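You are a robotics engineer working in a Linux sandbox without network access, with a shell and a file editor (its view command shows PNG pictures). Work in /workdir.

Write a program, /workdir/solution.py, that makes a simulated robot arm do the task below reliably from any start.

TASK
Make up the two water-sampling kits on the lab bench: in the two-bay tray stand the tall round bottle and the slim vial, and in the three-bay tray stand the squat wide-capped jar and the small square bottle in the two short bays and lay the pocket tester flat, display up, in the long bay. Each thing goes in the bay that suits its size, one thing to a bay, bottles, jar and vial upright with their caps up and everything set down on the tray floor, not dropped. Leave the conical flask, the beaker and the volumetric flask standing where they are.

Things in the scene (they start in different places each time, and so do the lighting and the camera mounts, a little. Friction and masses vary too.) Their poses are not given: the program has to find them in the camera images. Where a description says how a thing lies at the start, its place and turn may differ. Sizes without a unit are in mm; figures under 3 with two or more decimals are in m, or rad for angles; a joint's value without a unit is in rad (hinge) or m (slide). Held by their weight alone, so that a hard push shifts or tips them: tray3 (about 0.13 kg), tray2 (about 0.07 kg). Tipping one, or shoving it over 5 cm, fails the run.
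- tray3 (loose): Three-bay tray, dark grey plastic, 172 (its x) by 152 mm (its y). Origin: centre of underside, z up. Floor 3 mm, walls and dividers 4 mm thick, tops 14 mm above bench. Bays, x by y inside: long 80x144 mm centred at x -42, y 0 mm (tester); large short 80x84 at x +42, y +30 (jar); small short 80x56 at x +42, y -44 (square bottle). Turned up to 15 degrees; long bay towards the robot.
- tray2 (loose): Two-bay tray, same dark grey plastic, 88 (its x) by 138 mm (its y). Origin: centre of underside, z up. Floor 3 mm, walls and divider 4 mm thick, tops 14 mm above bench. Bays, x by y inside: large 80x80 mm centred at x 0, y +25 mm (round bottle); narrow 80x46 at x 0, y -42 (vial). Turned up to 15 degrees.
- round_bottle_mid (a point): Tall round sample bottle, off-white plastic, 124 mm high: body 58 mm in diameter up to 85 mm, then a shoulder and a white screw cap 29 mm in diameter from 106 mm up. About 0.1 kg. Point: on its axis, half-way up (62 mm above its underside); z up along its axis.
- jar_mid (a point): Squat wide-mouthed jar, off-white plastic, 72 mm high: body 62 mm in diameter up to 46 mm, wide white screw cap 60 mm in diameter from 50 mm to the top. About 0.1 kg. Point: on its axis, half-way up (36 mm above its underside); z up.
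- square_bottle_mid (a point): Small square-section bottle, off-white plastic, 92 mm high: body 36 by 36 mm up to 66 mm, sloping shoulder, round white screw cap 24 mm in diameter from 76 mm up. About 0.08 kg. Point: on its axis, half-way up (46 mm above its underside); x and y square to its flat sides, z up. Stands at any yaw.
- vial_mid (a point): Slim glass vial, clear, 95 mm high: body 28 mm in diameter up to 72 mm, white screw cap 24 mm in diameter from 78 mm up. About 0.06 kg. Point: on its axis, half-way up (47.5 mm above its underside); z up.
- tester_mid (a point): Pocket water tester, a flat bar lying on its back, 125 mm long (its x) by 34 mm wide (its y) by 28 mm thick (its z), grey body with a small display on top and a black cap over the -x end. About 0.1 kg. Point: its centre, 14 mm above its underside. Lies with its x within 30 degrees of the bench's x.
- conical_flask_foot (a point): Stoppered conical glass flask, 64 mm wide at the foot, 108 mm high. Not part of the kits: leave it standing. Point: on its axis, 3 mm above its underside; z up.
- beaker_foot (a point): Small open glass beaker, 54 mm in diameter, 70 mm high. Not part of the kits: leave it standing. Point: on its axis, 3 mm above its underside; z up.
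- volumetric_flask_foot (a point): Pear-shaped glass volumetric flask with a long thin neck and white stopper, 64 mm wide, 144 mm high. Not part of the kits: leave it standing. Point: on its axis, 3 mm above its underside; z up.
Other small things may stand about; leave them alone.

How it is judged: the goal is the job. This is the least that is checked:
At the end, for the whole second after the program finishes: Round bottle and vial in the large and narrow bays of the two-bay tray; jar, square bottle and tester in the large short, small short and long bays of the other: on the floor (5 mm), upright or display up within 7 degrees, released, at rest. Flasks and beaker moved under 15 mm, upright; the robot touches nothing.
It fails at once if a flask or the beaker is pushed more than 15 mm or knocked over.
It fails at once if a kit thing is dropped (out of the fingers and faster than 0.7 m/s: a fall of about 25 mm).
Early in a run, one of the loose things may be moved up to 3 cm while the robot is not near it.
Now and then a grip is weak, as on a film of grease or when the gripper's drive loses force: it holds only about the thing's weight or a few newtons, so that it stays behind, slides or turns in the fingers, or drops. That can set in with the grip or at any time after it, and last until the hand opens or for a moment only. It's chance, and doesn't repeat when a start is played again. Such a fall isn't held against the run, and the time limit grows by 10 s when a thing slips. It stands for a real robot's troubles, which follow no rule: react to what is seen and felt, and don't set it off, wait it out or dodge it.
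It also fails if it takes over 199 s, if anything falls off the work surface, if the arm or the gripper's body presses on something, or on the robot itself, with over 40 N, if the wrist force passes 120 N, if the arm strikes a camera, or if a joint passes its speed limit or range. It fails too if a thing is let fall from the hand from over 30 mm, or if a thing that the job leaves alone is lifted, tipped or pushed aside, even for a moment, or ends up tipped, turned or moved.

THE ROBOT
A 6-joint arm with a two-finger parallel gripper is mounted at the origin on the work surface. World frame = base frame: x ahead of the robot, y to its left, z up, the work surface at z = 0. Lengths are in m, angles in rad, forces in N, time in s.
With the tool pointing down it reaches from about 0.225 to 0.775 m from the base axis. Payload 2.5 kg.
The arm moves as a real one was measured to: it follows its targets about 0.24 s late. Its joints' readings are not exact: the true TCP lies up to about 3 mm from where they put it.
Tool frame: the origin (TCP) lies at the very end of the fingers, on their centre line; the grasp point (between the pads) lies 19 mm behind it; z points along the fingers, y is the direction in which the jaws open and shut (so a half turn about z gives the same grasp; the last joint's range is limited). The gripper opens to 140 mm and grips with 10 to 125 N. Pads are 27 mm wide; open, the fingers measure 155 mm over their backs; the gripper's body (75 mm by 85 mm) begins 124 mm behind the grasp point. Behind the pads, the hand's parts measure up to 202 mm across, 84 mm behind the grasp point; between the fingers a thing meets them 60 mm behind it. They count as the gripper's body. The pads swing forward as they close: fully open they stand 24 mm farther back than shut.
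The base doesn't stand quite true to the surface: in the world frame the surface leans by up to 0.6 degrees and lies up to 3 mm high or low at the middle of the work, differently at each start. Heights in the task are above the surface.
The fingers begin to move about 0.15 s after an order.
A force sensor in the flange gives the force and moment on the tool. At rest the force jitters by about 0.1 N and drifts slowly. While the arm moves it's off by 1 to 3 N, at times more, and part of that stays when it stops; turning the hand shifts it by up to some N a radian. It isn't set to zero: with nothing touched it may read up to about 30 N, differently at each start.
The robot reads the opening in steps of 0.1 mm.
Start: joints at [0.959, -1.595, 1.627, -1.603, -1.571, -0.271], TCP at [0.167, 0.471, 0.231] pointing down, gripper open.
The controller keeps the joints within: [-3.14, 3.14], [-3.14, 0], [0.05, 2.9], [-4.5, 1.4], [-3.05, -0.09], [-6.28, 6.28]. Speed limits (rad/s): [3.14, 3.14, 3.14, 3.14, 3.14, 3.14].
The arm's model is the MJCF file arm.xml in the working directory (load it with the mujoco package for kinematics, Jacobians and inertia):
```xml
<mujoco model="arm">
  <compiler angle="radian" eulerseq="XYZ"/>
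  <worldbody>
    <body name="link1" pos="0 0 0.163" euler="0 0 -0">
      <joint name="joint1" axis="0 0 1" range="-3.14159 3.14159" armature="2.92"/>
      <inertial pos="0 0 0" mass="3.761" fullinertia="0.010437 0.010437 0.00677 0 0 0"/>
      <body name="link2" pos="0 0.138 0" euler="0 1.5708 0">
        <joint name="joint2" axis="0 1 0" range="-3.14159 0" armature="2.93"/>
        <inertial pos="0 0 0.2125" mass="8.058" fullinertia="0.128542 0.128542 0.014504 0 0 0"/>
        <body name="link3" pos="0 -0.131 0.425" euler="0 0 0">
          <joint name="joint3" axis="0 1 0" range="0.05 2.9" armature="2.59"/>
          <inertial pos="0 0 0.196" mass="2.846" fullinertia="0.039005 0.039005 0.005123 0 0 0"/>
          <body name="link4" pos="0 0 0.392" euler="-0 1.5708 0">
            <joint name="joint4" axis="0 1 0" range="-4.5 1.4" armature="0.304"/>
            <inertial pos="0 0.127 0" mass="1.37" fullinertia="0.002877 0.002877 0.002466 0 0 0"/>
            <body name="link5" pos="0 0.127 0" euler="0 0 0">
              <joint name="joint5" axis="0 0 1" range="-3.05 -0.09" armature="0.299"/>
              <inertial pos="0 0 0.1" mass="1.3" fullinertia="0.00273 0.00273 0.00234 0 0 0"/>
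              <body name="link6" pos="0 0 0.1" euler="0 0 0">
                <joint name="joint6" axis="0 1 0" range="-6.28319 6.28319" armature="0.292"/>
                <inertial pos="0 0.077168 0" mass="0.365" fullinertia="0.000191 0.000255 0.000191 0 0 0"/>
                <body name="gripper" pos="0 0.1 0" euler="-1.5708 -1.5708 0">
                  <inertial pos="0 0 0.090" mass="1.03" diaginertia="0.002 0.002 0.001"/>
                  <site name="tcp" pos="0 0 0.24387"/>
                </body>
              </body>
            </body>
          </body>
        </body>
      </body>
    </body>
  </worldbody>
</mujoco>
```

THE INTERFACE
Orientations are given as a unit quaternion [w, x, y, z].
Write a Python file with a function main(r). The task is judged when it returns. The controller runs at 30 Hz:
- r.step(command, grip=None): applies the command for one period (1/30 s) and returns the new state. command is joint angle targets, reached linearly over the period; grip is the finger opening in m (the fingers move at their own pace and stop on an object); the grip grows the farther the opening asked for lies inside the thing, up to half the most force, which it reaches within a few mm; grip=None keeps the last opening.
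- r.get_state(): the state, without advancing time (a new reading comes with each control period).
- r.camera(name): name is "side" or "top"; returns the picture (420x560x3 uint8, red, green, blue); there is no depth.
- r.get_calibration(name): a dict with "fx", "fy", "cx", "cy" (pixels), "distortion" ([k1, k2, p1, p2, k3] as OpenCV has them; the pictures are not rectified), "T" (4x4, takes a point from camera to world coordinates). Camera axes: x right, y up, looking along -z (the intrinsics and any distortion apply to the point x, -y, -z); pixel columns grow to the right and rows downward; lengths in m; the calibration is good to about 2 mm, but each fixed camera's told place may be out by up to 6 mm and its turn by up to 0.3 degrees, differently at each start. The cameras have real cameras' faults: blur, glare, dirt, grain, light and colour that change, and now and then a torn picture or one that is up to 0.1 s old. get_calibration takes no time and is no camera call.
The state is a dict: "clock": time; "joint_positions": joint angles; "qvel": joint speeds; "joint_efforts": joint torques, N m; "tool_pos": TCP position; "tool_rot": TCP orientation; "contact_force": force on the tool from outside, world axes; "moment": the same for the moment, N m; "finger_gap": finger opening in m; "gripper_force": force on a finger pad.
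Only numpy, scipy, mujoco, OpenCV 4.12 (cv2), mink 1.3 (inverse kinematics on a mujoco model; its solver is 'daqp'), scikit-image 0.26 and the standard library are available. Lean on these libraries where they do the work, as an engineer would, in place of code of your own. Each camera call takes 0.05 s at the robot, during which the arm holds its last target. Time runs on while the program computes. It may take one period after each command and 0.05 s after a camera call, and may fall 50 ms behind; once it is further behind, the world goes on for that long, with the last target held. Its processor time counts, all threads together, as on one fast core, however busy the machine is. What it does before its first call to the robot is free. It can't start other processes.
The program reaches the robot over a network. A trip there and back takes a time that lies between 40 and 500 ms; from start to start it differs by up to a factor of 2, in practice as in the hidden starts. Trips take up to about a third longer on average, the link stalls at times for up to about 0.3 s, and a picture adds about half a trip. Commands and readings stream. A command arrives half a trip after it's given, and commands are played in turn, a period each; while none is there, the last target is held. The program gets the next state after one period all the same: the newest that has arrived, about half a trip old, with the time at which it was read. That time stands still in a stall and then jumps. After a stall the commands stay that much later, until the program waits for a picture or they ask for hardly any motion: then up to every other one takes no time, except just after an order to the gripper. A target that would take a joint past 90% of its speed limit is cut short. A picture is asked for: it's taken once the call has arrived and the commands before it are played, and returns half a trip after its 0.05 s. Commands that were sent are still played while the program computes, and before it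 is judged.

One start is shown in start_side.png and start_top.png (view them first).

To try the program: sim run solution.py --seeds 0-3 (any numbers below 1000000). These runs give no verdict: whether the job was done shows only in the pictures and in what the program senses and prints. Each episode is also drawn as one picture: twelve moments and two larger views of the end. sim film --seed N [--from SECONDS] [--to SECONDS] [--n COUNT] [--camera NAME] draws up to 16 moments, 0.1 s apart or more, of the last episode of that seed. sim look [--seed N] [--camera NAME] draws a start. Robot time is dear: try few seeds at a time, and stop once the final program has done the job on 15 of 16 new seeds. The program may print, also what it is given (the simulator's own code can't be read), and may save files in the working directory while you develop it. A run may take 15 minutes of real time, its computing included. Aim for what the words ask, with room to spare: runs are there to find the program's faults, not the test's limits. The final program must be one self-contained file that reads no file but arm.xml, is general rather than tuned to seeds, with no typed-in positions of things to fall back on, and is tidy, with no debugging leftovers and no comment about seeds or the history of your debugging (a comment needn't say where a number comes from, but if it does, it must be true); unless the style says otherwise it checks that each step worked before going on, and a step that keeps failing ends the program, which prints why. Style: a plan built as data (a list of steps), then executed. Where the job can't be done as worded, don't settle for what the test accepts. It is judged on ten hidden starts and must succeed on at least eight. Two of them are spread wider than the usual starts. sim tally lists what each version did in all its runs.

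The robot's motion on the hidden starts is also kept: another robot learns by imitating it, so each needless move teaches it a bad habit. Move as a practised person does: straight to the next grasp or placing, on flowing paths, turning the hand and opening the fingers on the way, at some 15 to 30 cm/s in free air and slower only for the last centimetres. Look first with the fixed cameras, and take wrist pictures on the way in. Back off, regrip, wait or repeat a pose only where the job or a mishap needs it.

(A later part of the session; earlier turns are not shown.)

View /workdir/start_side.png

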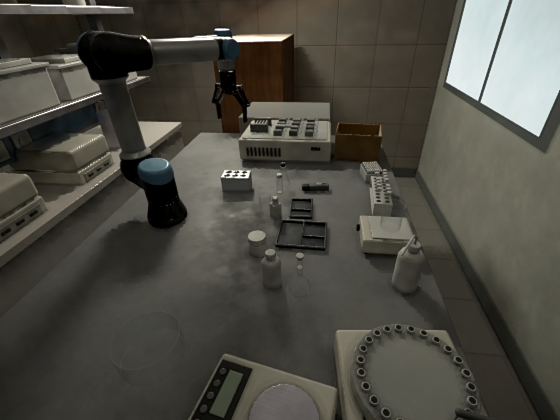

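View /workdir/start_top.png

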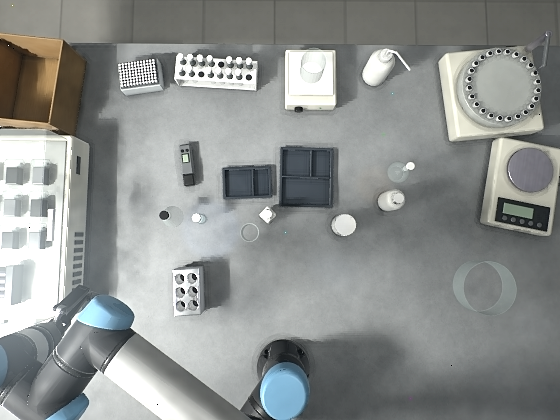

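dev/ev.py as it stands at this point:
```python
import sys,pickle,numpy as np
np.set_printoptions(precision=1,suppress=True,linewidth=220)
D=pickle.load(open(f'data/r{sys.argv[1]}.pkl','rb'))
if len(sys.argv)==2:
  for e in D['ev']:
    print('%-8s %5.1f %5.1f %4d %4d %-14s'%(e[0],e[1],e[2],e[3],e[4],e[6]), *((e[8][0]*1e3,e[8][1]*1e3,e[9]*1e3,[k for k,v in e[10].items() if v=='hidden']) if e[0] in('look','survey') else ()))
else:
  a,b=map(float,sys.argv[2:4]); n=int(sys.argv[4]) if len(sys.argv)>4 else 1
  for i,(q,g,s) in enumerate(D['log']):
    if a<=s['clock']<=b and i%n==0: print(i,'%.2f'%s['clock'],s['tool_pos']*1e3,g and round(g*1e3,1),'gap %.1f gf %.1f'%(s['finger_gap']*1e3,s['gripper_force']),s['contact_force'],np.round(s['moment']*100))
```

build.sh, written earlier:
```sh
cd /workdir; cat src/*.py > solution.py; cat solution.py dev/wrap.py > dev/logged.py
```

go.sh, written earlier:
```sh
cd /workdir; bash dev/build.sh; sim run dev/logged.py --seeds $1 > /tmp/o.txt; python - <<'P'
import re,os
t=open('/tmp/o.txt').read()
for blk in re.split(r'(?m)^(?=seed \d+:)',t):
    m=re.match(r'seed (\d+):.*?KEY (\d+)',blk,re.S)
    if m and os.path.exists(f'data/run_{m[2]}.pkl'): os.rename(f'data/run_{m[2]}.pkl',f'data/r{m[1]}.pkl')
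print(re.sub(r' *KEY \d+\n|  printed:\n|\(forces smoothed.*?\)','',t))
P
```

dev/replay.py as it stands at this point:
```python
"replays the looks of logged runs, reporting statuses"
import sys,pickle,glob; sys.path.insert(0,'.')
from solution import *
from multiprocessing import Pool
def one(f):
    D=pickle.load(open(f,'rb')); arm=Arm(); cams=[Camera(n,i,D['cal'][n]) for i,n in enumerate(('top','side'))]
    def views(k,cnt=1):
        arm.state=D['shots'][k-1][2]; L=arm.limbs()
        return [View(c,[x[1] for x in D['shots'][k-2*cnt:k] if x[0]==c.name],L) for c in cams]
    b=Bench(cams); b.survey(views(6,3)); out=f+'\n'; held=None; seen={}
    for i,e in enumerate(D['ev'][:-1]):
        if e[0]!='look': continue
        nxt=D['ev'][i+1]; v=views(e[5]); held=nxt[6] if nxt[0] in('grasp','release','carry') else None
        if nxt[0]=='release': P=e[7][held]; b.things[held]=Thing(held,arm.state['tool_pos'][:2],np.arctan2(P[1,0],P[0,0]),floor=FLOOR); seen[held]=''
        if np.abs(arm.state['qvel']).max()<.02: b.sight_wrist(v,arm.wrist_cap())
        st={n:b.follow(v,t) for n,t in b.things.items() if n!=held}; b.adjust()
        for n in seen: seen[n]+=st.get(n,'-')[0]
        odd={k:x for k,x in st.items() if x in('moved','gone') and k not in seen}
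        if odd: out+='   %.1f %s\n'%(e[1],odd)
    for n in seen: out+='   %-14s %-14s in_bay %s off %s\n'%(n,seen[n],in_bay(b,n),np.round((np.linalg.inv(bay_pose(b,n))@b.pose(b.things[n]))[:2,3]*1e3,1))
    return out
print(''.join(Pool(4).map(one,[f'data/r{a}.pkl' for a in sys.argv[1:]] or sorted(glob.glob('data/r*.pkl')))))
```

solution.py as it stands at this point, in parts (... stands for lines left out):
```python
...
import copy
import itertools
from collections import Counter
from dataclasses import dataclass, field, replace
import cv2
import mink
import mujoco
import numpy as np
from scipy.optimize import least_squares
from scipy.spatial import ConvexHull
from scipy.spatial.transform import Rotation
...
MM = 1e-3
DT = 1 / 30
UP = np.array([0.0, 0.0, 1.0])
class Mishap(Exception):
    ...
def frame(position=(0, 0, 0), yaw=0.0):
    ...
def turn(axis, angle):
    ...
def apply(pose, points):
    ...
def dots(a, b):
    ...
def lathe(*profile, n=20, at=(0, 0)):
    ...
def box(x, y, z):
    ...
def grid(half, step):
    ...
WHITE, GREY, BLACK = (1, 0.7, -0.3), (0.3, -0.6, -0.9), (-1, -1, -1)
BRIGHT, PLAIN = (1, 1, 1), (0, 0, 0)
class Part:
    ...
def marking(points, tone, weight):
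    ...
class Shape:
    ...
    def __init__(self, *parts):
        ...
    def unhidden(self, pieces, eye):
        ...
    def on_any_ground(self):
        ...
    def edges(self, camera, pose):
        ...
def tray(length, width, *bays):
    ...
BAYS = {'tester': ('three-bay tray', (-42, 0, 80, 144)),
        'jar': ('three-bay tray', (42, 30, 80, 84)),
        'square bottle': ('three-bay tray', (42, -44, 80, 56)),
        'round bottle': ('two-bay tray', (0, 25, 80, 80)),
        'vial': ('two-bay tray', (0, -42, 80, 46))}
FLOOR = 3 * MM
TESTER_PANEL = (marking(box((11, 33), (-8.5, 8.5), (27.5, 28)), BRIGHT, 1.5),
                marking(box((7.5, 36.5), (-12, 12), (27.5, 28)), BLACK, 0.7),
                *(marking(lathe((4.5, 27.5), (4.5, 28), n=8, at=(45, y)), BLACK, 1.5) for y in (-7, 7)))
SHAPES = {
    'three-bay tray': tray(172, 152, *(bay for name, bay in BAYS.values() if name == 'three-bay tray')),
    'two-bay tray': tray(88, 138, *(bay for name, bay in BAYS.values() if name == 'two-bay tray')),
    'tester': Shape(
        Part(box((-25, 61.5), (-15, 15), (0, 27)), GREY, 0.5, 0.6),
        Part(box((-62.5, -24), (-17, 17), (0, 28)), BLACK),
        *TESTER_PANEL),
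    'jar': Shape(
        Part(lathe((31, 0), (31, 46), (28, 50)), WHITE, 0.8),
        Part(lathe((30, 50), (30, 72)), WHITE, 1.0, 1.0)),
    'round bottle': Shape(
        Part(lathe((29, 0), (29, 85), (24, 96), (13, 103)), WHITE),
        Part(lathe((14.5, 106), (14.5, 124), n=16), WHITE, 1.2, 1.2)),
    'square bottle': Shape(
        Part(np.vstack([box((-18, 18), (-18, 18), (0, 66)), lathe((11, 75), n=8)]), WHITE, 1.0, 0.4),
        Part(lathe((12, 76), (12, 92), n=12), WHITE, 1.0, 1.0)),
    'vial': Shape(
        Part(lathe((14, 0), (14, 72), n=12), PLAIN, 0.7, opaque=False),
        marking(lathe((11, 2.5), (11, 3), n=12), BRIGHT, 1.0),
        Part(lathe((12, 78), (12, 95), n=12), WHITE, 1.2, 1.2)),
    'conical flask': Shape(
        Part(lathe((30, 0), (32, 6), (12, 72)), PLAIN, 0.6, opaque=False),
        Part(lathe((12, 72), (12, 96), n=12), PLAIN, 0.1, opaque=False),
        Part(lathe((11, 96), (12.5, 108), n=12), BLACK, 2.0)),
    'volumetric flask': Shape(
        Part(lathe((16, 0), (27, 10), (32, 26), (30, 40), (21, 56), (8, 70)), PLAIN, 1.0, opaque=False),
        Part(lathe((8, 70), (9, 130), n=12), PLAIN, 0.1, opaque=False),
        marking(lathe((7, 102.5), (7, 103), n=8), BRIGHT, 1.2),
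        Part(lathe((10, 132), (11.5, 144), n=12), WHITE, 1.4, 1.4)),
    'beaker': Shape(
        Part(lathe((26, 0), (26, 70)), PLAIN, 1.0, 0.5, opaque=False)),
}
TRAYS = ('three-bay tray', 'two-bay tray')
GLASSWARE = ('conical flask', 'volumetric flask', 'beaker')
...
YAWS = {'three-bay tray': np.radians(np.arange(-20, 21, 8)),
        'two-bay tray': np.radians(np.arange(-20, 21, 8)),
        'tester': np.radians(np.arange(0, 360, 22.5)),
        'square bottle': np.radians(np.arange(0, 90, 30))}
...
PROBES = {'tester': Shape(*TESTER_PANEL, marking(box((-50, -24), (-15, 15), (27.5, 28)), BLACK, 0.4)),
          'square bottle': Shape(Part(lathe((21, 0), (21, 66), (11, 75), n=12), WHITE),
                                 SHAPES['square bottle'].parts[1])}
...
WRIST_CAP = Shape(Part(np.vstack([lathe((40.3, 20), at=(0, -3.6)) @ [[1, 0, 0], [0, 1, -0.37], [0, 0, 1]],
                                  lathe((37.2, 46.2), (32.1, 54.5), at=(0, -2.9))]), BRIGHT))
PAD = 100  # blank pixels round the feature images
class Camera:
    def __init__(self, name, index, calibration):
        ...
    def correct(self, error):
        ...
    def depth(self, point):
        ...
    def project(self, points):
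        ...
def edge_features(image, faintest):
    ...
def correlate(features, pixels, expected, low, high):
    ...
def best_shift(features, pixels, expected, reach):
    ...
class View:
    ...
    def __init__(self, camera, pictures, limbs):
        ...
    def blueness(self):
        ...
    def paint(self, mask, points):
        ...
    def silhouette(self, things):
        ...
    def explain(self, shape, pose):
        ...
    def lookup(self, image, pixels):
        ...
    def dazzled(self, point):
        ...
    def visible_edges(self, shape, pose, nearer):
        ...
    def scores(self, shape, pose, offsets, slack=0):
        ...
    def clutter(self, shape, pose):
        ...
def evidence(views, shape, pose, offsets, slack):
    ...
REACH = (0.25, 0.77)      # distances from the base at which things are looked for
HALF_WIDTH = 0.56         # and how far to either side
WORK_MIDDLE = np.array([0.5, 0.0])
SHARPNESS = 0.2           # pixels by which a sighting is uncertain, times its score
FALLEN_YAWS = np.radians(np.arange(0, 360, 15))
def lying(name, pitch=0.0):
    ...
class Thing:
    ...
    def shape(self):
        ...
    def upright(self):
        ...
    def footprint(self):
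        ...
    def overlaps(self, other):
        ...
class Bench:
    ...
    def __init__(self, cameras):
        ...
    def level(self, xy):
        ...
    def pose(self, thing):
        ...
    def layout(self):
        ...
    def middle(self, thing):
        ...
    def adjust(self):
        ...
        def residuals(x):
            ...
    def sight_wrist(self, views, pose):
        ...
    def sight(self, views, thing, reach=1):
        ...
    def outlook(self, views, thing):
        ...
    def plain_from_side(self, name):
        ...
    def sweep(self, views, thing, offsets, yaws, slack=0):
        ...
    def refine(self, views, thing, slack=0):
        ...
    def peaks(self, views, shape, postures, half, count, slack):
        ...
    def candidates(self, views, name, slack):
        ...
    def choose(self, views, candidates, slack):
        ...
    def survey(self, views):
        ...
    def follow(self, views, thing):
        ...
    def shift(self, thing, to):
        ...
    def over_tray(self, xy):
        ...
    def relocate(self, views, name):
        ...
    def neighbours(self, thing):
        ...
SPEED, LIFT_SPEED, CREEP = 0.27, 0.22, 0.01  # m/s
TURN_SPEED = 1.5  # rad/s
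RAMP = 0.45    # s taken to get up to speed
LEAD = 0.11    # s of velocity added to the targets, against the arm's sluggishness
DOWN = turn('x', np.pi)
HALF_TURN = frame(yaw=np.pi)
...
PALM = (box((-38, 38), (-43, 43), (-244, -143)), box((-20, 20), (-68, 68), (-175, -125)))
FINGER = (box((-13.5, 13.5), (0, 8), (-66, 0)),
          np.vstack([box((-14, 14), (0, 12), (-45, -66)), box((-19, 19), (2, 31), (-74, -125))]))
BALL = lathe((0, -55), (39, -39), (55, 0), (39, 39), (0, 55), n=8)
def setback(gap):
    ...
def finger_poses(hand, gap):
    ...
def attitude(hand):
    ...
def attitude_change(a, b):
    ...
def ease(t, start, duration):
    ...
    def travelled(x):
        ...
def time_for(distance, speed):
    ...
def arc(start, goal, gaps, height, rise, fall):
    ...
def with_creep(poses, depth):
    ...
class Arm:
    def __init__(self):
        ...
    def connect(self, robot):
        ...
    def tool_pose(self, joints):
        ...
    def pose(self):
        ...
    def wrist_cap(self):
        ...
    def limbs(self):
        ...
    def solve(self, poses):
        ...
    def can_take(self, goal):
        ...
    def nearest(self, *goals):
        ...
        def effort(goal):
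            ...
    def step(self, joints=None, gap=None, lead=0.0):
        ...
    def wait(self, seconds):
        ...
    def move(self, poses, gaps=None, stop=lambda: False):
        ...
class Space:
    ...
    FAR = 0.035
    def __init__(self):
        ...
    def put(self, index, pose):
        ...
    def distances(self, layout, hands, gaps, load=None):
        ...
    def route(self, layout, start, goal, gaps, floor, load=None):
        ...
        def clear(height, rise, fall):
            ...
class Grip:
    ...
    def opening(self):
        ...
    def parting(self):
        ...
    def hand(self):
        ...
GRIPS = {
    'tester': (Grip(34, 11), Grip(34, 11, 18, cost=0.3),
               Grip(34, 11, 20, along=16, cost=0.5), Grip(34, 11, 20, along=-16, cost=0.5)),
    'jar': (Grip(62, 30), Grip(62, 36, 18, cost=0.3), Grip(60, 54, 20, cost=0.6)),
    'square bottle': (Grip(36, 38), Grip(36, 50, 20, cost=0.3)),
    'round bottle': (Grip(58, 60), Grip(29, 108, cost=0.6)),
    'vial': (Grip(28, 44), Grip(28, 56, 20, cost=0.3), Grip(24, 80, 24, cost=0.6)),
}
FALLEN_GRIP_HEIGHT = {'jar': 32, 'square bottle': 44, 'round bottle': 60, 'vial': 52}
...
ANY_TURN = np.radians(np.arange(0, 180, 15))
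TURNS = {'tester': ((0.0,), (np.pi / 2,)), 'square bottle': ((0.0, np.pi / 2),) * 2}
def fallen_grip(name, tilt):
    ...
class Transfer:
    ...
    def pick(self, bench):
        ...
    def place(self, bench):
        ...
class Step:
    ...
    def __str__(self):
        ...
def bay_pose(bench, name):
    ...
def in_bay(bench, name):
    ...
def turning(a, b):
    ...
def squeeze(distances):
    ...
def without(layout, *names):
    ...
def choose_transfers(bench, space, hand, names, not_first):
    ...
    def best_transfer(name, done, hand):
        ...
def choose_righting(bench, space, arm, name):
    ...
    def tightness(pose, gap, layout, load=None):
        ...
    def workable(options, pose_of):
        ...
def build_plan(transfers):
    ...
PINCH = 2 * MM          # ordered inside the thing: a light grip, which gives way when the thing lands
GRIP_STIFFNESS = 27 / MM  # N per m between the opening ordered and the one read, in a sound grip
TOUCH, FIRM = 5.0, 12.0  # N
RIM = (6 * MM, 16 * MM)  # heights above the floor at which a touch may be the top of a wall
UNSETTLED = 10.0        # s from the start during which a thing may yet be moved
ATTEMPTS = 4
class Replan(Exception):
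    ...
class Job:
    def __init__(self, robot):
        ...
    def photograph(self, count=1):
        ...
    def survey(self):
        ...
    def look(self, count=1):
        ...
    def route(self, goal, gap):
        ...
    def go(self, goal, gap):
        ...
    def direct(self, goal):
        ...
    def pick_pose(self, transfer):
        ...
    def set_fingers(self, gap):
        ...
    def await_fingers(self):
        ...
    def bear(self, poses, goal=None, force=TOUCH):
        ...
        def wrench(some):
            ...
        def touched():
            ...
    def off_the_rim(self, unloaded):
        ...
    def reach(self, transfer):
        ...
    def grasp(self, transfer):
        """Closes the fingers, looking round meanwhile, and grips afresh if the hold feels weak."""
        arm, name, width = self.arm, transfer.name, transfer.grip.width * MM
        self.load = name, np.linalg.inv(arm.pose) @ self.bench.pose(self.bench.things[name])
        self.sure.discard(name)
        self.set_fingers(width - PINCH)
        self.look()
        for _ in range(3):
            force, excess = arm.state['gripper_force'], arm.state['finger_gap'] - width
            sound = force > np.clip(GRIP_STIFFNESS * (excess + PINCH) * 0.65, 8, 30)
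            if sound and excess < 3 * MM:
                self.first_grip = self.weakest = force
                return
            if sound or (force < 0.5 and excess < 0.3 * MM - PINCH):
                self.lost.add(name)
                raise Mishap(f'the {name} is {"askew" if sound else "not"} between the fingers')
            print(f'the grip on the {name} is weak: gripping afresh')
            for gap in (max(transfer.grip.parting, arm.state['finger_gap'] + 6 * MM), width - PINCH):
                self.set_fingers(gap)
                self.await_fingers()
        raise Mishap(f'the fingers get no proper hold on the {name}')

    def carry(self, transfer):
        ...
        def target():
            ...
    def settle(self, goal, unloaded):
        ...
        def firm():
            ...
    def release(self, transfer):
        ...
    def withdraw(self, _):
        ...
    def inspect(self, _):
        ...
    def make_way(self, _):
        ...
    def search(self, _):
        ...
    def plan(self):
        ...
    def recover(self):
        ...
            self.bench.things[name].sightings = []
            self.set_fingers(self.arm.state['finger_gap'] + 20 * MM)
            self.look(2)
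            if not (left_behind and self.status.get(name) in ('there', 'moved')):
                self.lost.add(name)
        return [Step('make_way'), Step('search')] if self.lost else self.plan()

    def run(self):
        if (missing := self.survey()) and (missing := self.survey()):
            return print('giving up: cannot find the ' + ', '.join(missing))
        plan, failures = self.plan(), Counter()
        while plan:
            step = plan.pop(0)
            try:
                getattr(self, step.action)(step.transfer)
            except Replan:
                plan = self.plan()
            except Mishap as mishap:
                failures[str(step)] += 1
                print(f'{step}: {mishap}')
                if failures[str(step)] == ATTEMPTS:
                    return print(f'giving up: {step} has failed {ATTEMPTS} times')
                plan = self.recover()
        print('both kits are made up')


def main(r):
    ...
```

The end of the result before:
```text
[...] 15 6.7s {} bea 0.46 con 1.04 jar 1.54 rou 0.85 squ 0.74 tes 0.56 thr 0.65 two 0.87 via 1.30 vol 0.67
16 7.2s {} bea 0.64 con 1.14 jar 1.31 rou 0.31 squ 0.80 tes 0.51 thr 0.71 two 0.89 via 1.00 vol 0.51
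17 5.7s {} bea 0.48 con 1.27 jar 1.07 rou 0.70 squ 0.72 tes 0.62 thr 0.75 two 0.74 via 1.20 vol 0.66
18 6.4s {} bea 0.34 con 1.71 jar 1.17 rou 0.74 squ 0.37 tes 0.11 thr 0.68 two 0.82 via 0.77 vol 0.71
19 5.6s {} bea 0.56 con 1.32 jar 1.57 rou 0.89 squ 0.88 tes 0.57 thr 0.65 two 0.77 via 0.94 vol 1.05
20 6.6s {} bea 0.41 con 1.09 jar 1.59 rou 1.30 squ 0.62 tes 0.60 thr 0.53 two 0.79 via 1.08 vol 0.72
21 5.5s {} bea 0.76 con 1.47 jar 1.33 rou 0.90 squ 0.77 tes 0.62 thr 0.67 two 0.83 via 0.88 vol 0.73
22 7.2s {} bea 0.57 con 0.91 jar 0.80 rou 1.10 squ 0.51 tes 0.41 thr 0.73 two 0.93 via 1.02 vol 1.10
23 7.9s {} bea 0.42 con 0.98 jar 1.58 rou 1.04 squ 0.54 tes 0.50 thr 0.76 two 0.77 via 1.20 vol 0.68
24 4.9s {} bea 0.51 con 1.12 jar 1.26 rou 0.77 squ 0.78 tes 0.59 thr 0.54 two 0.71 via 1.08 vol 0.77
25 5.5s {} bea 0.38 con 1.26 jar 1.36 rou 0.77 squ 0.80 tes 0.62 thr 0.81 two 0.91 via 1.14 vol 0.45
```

```bash
cd /workdir && export OMP_NUM_THREADS=1 OPENBLAS_NUM_THREADS=1; python - <<'P'
def sub(f,a,b):
    t=open(f).read(); assert t.count(a)==1,(f,a,t.count(a)); open(f,'w').write(t.replace(a,b))
j='src/60_job.py'
sub(j,'''        self.set_fingers(width - PINCH)
        self.look()
        for _ in range(3):''','''        self.set_fingers(width - PINCH)
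        self.look()
        if np.linalg.norm(arm.state['tool_pos'] - arm.pose[:3, 3]) > 8 * MM:
            raise Mishap(f'the hand has not got to the {name}')
        for _ in range(3):''')
sub(j,'''    def run(self):
''','''    def holding_aloft(self):
        if not self.load or self.arm.state['gripper_force'] < 1:
            return False
        name, pose = self.load
        return apply(self.arm.pose @ pose, SHAPES[name].points)[:, 2].min() > 25 * MM

    def run(self):
''')
sub(j,'''                    return print(f'giving up: {step} has failed {ATTEMPTS} times')
''','''                    return print(f'giving up: {step} has failed {ATTEMPTS} times')
                if self.holding_aloft():
                    return print(f'giving up: the {self.load[0]} can be neither placed nor let go')
''')
P
bash dev/build.sh; awk 'length>120' solution.py; python - <<'P'
import pickle,glob,numpy as np
from solution import *
arm=Arm(); w=[]
for f in glob.glob('data/r*.pkl'):
    D=pickle.load(open(f,'rb'))
    for k,e in enumerate(D['ev'][:-1]):
        if e[0]=='look' and D['ev'][k+1][0]=='grasp':
            w.append(np.linalg.norm(D['shots'][e[5]-1][2]['tool_pos']-arm.tool_pose(D['log'][e[3]-1][0])[:3,3])*1e3)
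print(np.percentile(w,[50,90,100]))
P
bash dev/go.sh 18; bash dev/go.sh 23
```

```text
[0.23017691 0.33988068 0.8049975 ]
seed 18: ran (45.33 s, 2.73 s of it while the program computed)
  peaks : {'wrist_N': 28.54, 'joint_speed': 0.4}
       plan [('square bottle', 0), ('vial', 0), ('round bottle', 0), ('tester', 0), ('jar', 0)]
    the tester has moved
       look 11.9 {'tester': ('moved', [16.0, -1.0])}
       carry square bottle 8.0-13.8 grip 28..29 gap 35.1 rise 2.1
       plan [('vial', 0), ('round bottle', 0), ('tester', 0), ('jar', 0)]
       carry vial          18.1-20.8 grip 19..20 gap 26.7 rise 1.7
       carry round bottle  24.4-27.0 grip 17..22 gap 56.6 rise 3.6
       carry tester        31.0-35.6 grip 24..25 gap 32.9 rise -0.8
       look 38.0 {'beaker': 'gone'}
       carry jar           38.7-41.7 grip 21..21 gap 60.7 rise 0.8
    both kits are made up
seed 18 drawn, picture: /workdir/pics/film_41_18.png
1 run

seed 23: ran (41.19 s, 3.79 s of it while the program computed)
  peaks : {'wrist_N': 28.12, 'joint_speed': 0.49}
       plan [('vial', 0), ('round bottle', 0), ('tester', 0), ('jar', 0), ('square bottle', 0)]
       look 6.6 {'beaker': 'gone'}
    the square bottle has moved
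       look 8.4 {'square bottle': ('moved', [-13.0, -12.0])}
       carry vial          9.0-13.7 grip 21..21 gap 26.8 rise 0.8
       plan [('round bottle', 0), ('tester', 0), ('jar', 0), ('square bottle', 0)]
       carry round bottle  16.9-20.4 grip 21..22 gap 56.8 rise 0.3
       look 23.0 {'beaker': 'gone'}
       carry tester        23.6-26.5 grip 24..25 gap 32.9 rise 0.0
       look 28.9 {'beaker': 'gone'}
       carry jar           29.4-32.2 grip 20..20 gap 60.7 rise 1.0
       look 34.9 {'beaker': 'gone'}
       carry square bottle 35.5-37.8 grip 7..28 gap 34.9 rise -
       look 39.3 {'beaker': 'gone'}
    both kits are made up
seed 23 drawn, picture: /workdir/pics/film_42_23.png
1 run
```

View /workdir/pics/film_41_18.png

View /workdir/pics/film_42_23.png

```bash
cd /workdir && export OMP_NUM_THREADS=1; python dev/ev.py 23 35.4 38.4 2;  python dev/ev.py 18
```

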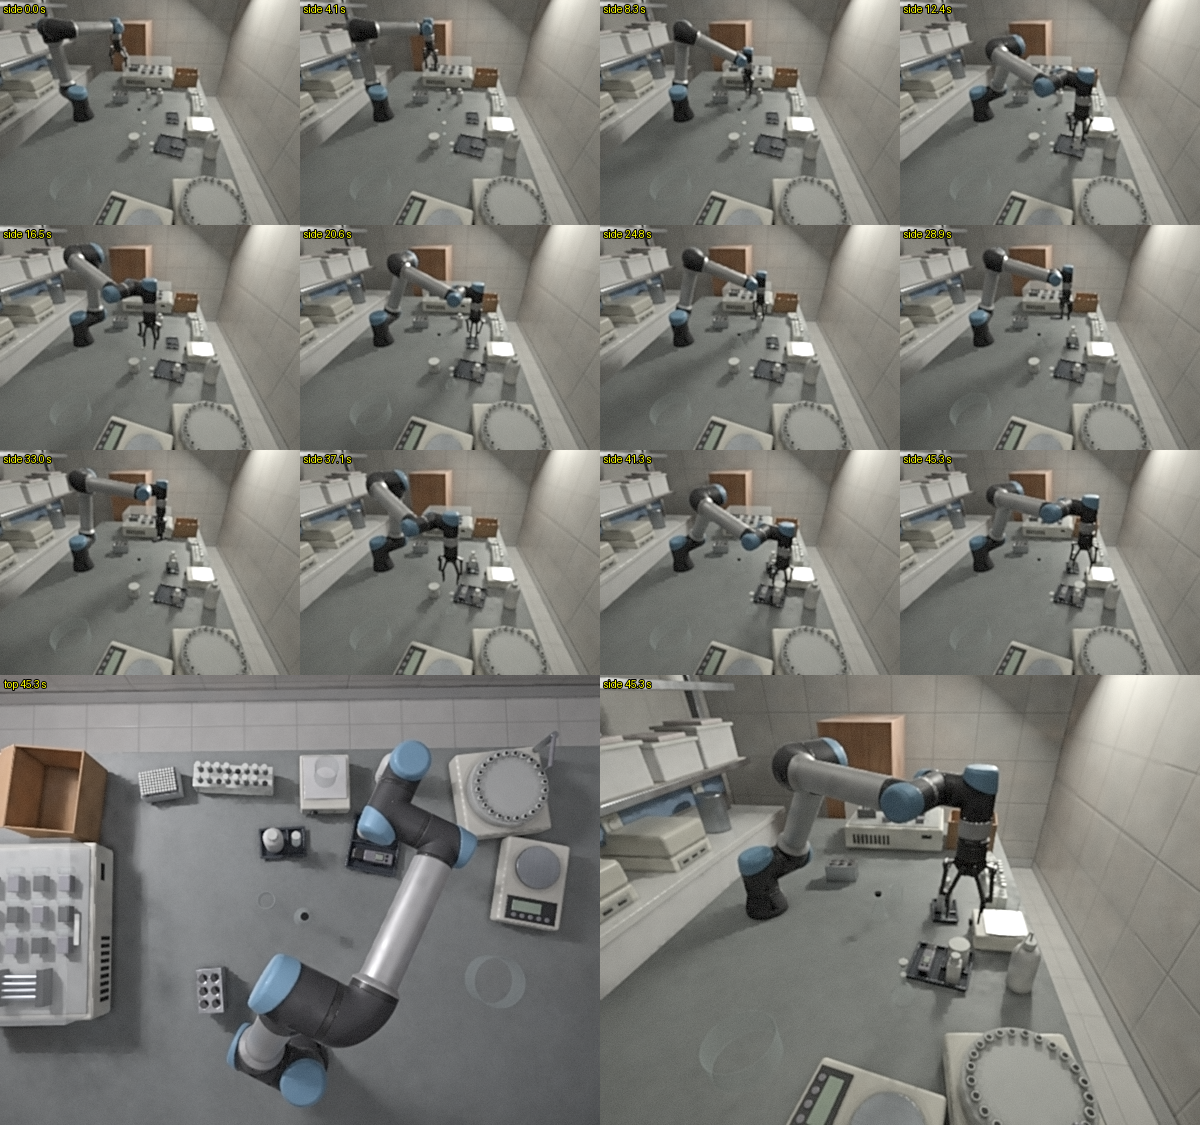

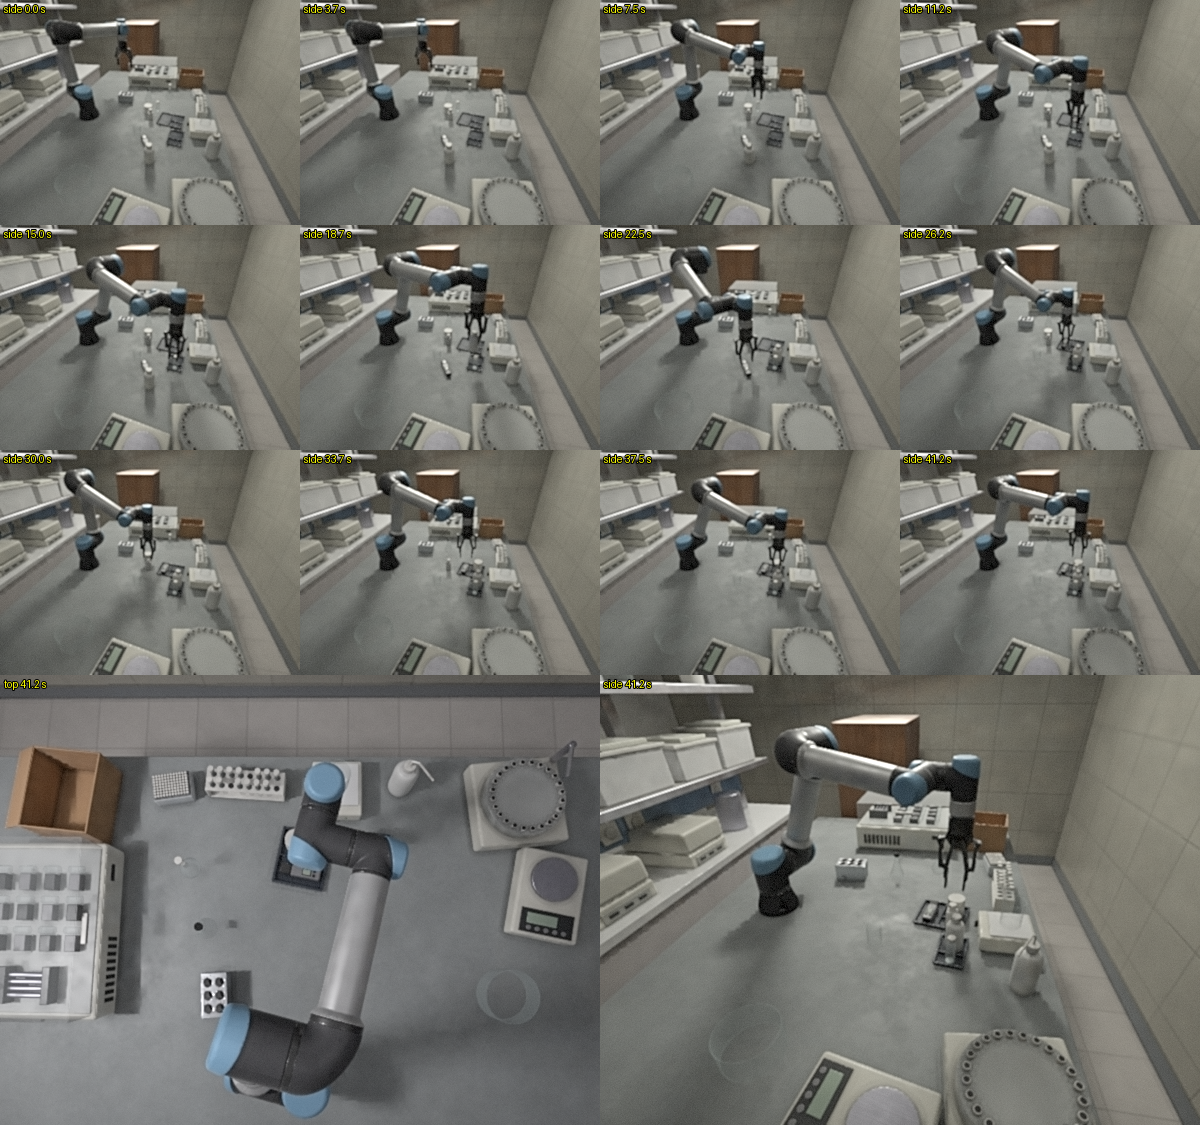

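```text
818 35.52 [465.1  13.1  39. ] None gap 35.1 gf 27.9 [-10.7   7.6   1.7] [ -2.  -6. -35.]
820 35.59 [465.1  13.1  39.1] None gap 35.1 gf 27.9 [-10.8   7.8   1.6] [ -1.  -7. -36.]
822 35.66 [465.1  13.1  39. ] None gap 35.1 gf 27.9 [-11.    7.7   1.6] [ -1.  -6. -36.]
824 35.73 [465.1  13.1  39.1] None gap 35.1 gf 27.8 [-10.8   7.6  -0.9] [ -3. -15. -34.]
826 35.79 [464.8  13.1  39.6] None gap 35.1 gf 27.8 [-10.7   7.7  -2.4] [ -3.  -6. -35.]
828 35.86 [464.6  13.2  41.9] None gap 35.6 gf 13.7 [-10.6   6.9  -2.4] [ -3.  -7. -34.]
830 35.92 [464.6  13.2  46.9] None gap 35.7 gf 7.5 [-11.1   6.9  -1.8] [ -3.  -9. -35.]
832 35.99 [464.6  13.2  54.5] None gap 34.9 gf 26.2 [-11.4   8.4  -4.3] [ -1. -10. -38.]
834 36.06 [464.8  13.2  64.5] None gap 34.9 gf 26.2 [-11.5   8.6  -3.6] [ -1. -10. -36.]
836 36.12 [464.9  13.1  75.8] None gap 34.9 gf 26.2 [-10.6   7.8  -2.1] [ -3. -10. -36.]
838 36.19 [465.3  13.   86.7] None gap 34.9 gf 26.2 [-11.1   6.2  -2.4] [ -1.  -6. -36.]
840 36.26 [466.6  12.8  95.8] None gap 34.9 gf 26.2 [-11.3   7.7  -2.3] [ -1.   2. -37.]
842 36.33 [470.1  12.1 102. ] None gap 34.9 gf 26.2 [-11.6   7.5  -1.9] [  1.  11. -34.]
844 36.39 [476.9  10.6 105.4] None gap 34.9 gf 26.2 [-12.    6.7  -1.7] [  2.  12. -35.]
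846 36.46 [487.4   8.4 106.8] None gap 34.9 gf 26.2 [-12.1   8.4  -1. ] [  2.   9. -35.]
848 36.52 [501.2   5.5 107.3] None gap 34.9 gf 26.2 [-11.    8.8  -1.2] [ -0.   5. -32.]
850 36.59 [517.2   2.1 107.5] None gap 34.9 gf 26.2 [-11.    6.7  -1.6] [ -2.  -3. -30.]
852 36.66 [534.3  -1.5 107.5] None gap 34.9 gf 26.2 [-9.4  7.3 -3. ] [ -3.  -6. -30.]
854 36.73 [551.8  -5.2 107.5] None gap 34.9 gf 26.2 [-10.    6.9  -2.6] [ -3.  -6. -26.]
856 36.79 [569.4  -8.9 107.4] None gap 34.9 gf 26.2 [-10.7   4.7  -2.4] [ -3.  -8. -25.]
858 36.86 [587.  -12.6 107.4] None gap 34.9 gf 26.2 [-9.9  6.2 -3.5] [ -4.  -7. -22.]
860 36.92 [604.6 -16.3 107.3] None gap 34.9 gf 26.2 [-9.5  6.6 -2.7] [ -4. -12. -18.]
862 36.99 [621.5 -19.9 106.7] None gap 34.9 gf 26.2 [-8.3  5.6 -2.3] [ -6. -17. -19.]
864 37.06 [636.4 -23.1 104.8] None gap 34.9 gf 26.2 [-9.2  5.8 -2. ] [ -6. -24. -14.]
866 37.12 [648.3 -25.6 101.2] None gap 34.9 gf 26.2 [-7.8  6.5 -0.4] [ -8. -27. -13.]
868 37.19 [656.3 -27.3  95.5] None gap 34.9 gf 26.2 [-8.8  5.6  0.5] [ -8. -25. -14.]
870 37.26 [660.9 -28.2  88.2] None gap 34.9 gf 26.2 [-8.7  6.7 -1.6] [ -7. -20. -13.]
872 37.33 [662.8 -28.6  79.8] None gap 34.9 gf 26.2 [-8.4  6.5 -1.8] [ -5. -13. -14.]
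874 37.39 [663.4 -28.7  71.3] None gap 34.9 gf 26.2 [-8.7  6.2 -2.2] [ -4.  -8. -13.]
876 37.46 [663.5 -28.7  63.4] None gap 34.9 gf 26.2 [-8.1  6.5 -1.1] [ -3.  -5. -13.]
878 37.52 [663.5 -28.7  57. ] None gap 34.9 gf 26.2 [-7.7  6.3 -1.2] [ -3.  -5. -12.]
880 37.59 [663.5 -28.7  52.5] None gap 34.9 gf 26.2 [-8.9  6.9 -1.3] [ -3.  -6. -11.]
882 37.66 [663.6 -28.7  49.5] None gap 34.9 gf 26.2 [-10.    6.5  -1.9] [ -3.  -6. -12.]
884 37.73 [663.5 -28.7  47.8] None gap 34.9 gf 26.2 [-9.7  6.3 -1.9] [ -3.  -6. -13.]
886 37.79 [663.9 -28.7  47.4] None gap 34.9 gf 27.3 [-11.7   7.2  10. ] [ 22.  78. -15.]
888 37.86 [664.2 -28.8  47.2] 40.0 gap 34.9 gf 27.8 [-12.2   8.   15.3] [ 28. 116. -15.]
890 37.92 [664.5 -28.8  47.2] 46.0 gap 34.9 gf 28.3 [-13.1   7.9  20.7] [ 33. 147. -14.]
892 37.99 [664.8 -28.9  47.1] 52.0 gap 34.9 gf 28.5 [-13.1   7.9  22.8] [ 29. 160. -15.]
894 38.06 [664.8 -28.9  47.1] None gap 34.9 gf 28.6 [-13.4   7.9  23.1] [ 29. 162. -14.]
896 38.12 [664.1 -28.8  45.8] None gap 39.4 gf 0.0 [-9.4  6.7 -1.3] [ -2.  -5. -13.]
898 38.19 [663.7 -28.7  45. ] None gap 45.3 gf 0.0 [-9.5  6.5 -0.6] [ -3.  -5. -13.]
900 38.26 [663.7 -28.7  44.8] None gap 51.3 gf 0.0 [-9.2  6.2 -0.6] [ -4.  -5. -13.]
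902 38.33 [663.7 -28.7  44.8] None gap 51.9 gf 0.0 [-9.4  6.7 -0.5] [ -5.  -6. -12.]
904 38.39 [663.7 -28.7  44.9] None gap 51.9 gf 0.0 [-9.4  6.4 -0.8] [ -3.  -5. -14.]
survey     0.0   3.0    0    0                [-0.3  0.3  0.8  0.4  0.1  0.6] [ 0.3 -0.3 -1.7 -1.7  0.4 -0.7] [0.4 2.1 1.4] []
plan       3.0   3.1    0    0               
look       5.2   6.0   64   64                [-1.4 -0.4  0.5  0.2  0.1  1.4] [-0.4 -0.8 -1.5 -1.7  1.2 -0.7] [1.  2.4 2.2] ['tester']
reach      3.1   7.0    0   95 square bottle 
look       7.2   8.0  101  101                [-1.3 -0.7  0.7  0.2  0.1  1.7] [-0.5 -1.1 -1.3 -1.5  1.3 -0.9] [1.5 2.8 2.5] ['tester']
grasp      7.0   8.0   95  101 square bottle 
look      11.9  12.6  219  219                [-1.2 -0.6  0.7  0.1  0.   2. ] [-0.3 -1.1 -1.1 -1.5  1.2 -0.9] [1.5 2.8 1.9] ['round bottle']
carry      8.0  13.8  101  255 square bottle 
look      14.0  14.8  261  261                [-1.7 -0.7  1.1 -0.1 -0.5  1.4] [ 0.  -2.  -0.8 -1.5  1.4 -0.5] [ 1.5  2.8 -1.1] ['round bottle']
release   13.8  14.8  255  261 square bottle 
plan      14.8  14.8  261  261               
reach     14.8  17.2  261  328 vial          
look      17.4  18.1  334  334                [-1.9 -0.6  1.2 -0.1 -0.4  0.9] [-0.  -2.2 -0.8 -1.6  1.3 -0.4] [ 1.4  2.7 -1.1] ['conical flask']
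grasp     17.2  18.1  328  334 vial          
carry     18.1  20.8  334  416 vial          
release   20.8  21.2  416  428 vial          
reach     21.2  23.5  428  497 round bottle  
look      23.7  24.4  503  503                [-1.8 -0.8  1.4 -0.2 -0.2  1. ] [-0.1 -1.9 -1.1 -1.3  1.6 -0.5] [1.2 7.1 0.4] []
grasp     23.5  24.4  497  503 round bottle  
carry     24.4  27.0  503  581 round bottle  
release   27.0  27.4  581  593 round bottle  
reach     27.4  30.1  593  673 tester        
look      30.3  31.0  679  679                [-1.8 -0.8  1.6 -0.1 -0.1  1. ] [ 0.1 -1.8 -1.  -1.5  1.7 -0.2] [1.2 7.9 0.4] []
grasp     30.1  31.0  673  679 tester        
carry     31.0  35.6  679  814 tester        
release   35.6  36.0  814  826 tester        
reach     36.0  37.8  826  881 jar           
look      38.0  38.7  887  887                [-1.8 -0.8  1.6 -0.1 -0.1  1. ] [-0.  -2.2 -0.9 -1.5  1.8 -0.3] [1.2 8.2 1.1] ['conical flask']
grasp     37.8  38.7  881  887 jar           
carry     38.7  41.7  887  977 jar           
release   41.7  42.1  977  989 jar           
withdraw  42.1  43.1  989 1021               
look      43.3  44.0 1025 1025                [-1.9 -0.8  1.6 -0.1 -0.2  1. ] [-0.1 -2.4 -0.8 -1.5  1.5 -0.3] [1.1 9.  1.2] []
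inspect   43.1  44.0 1021 1025
```

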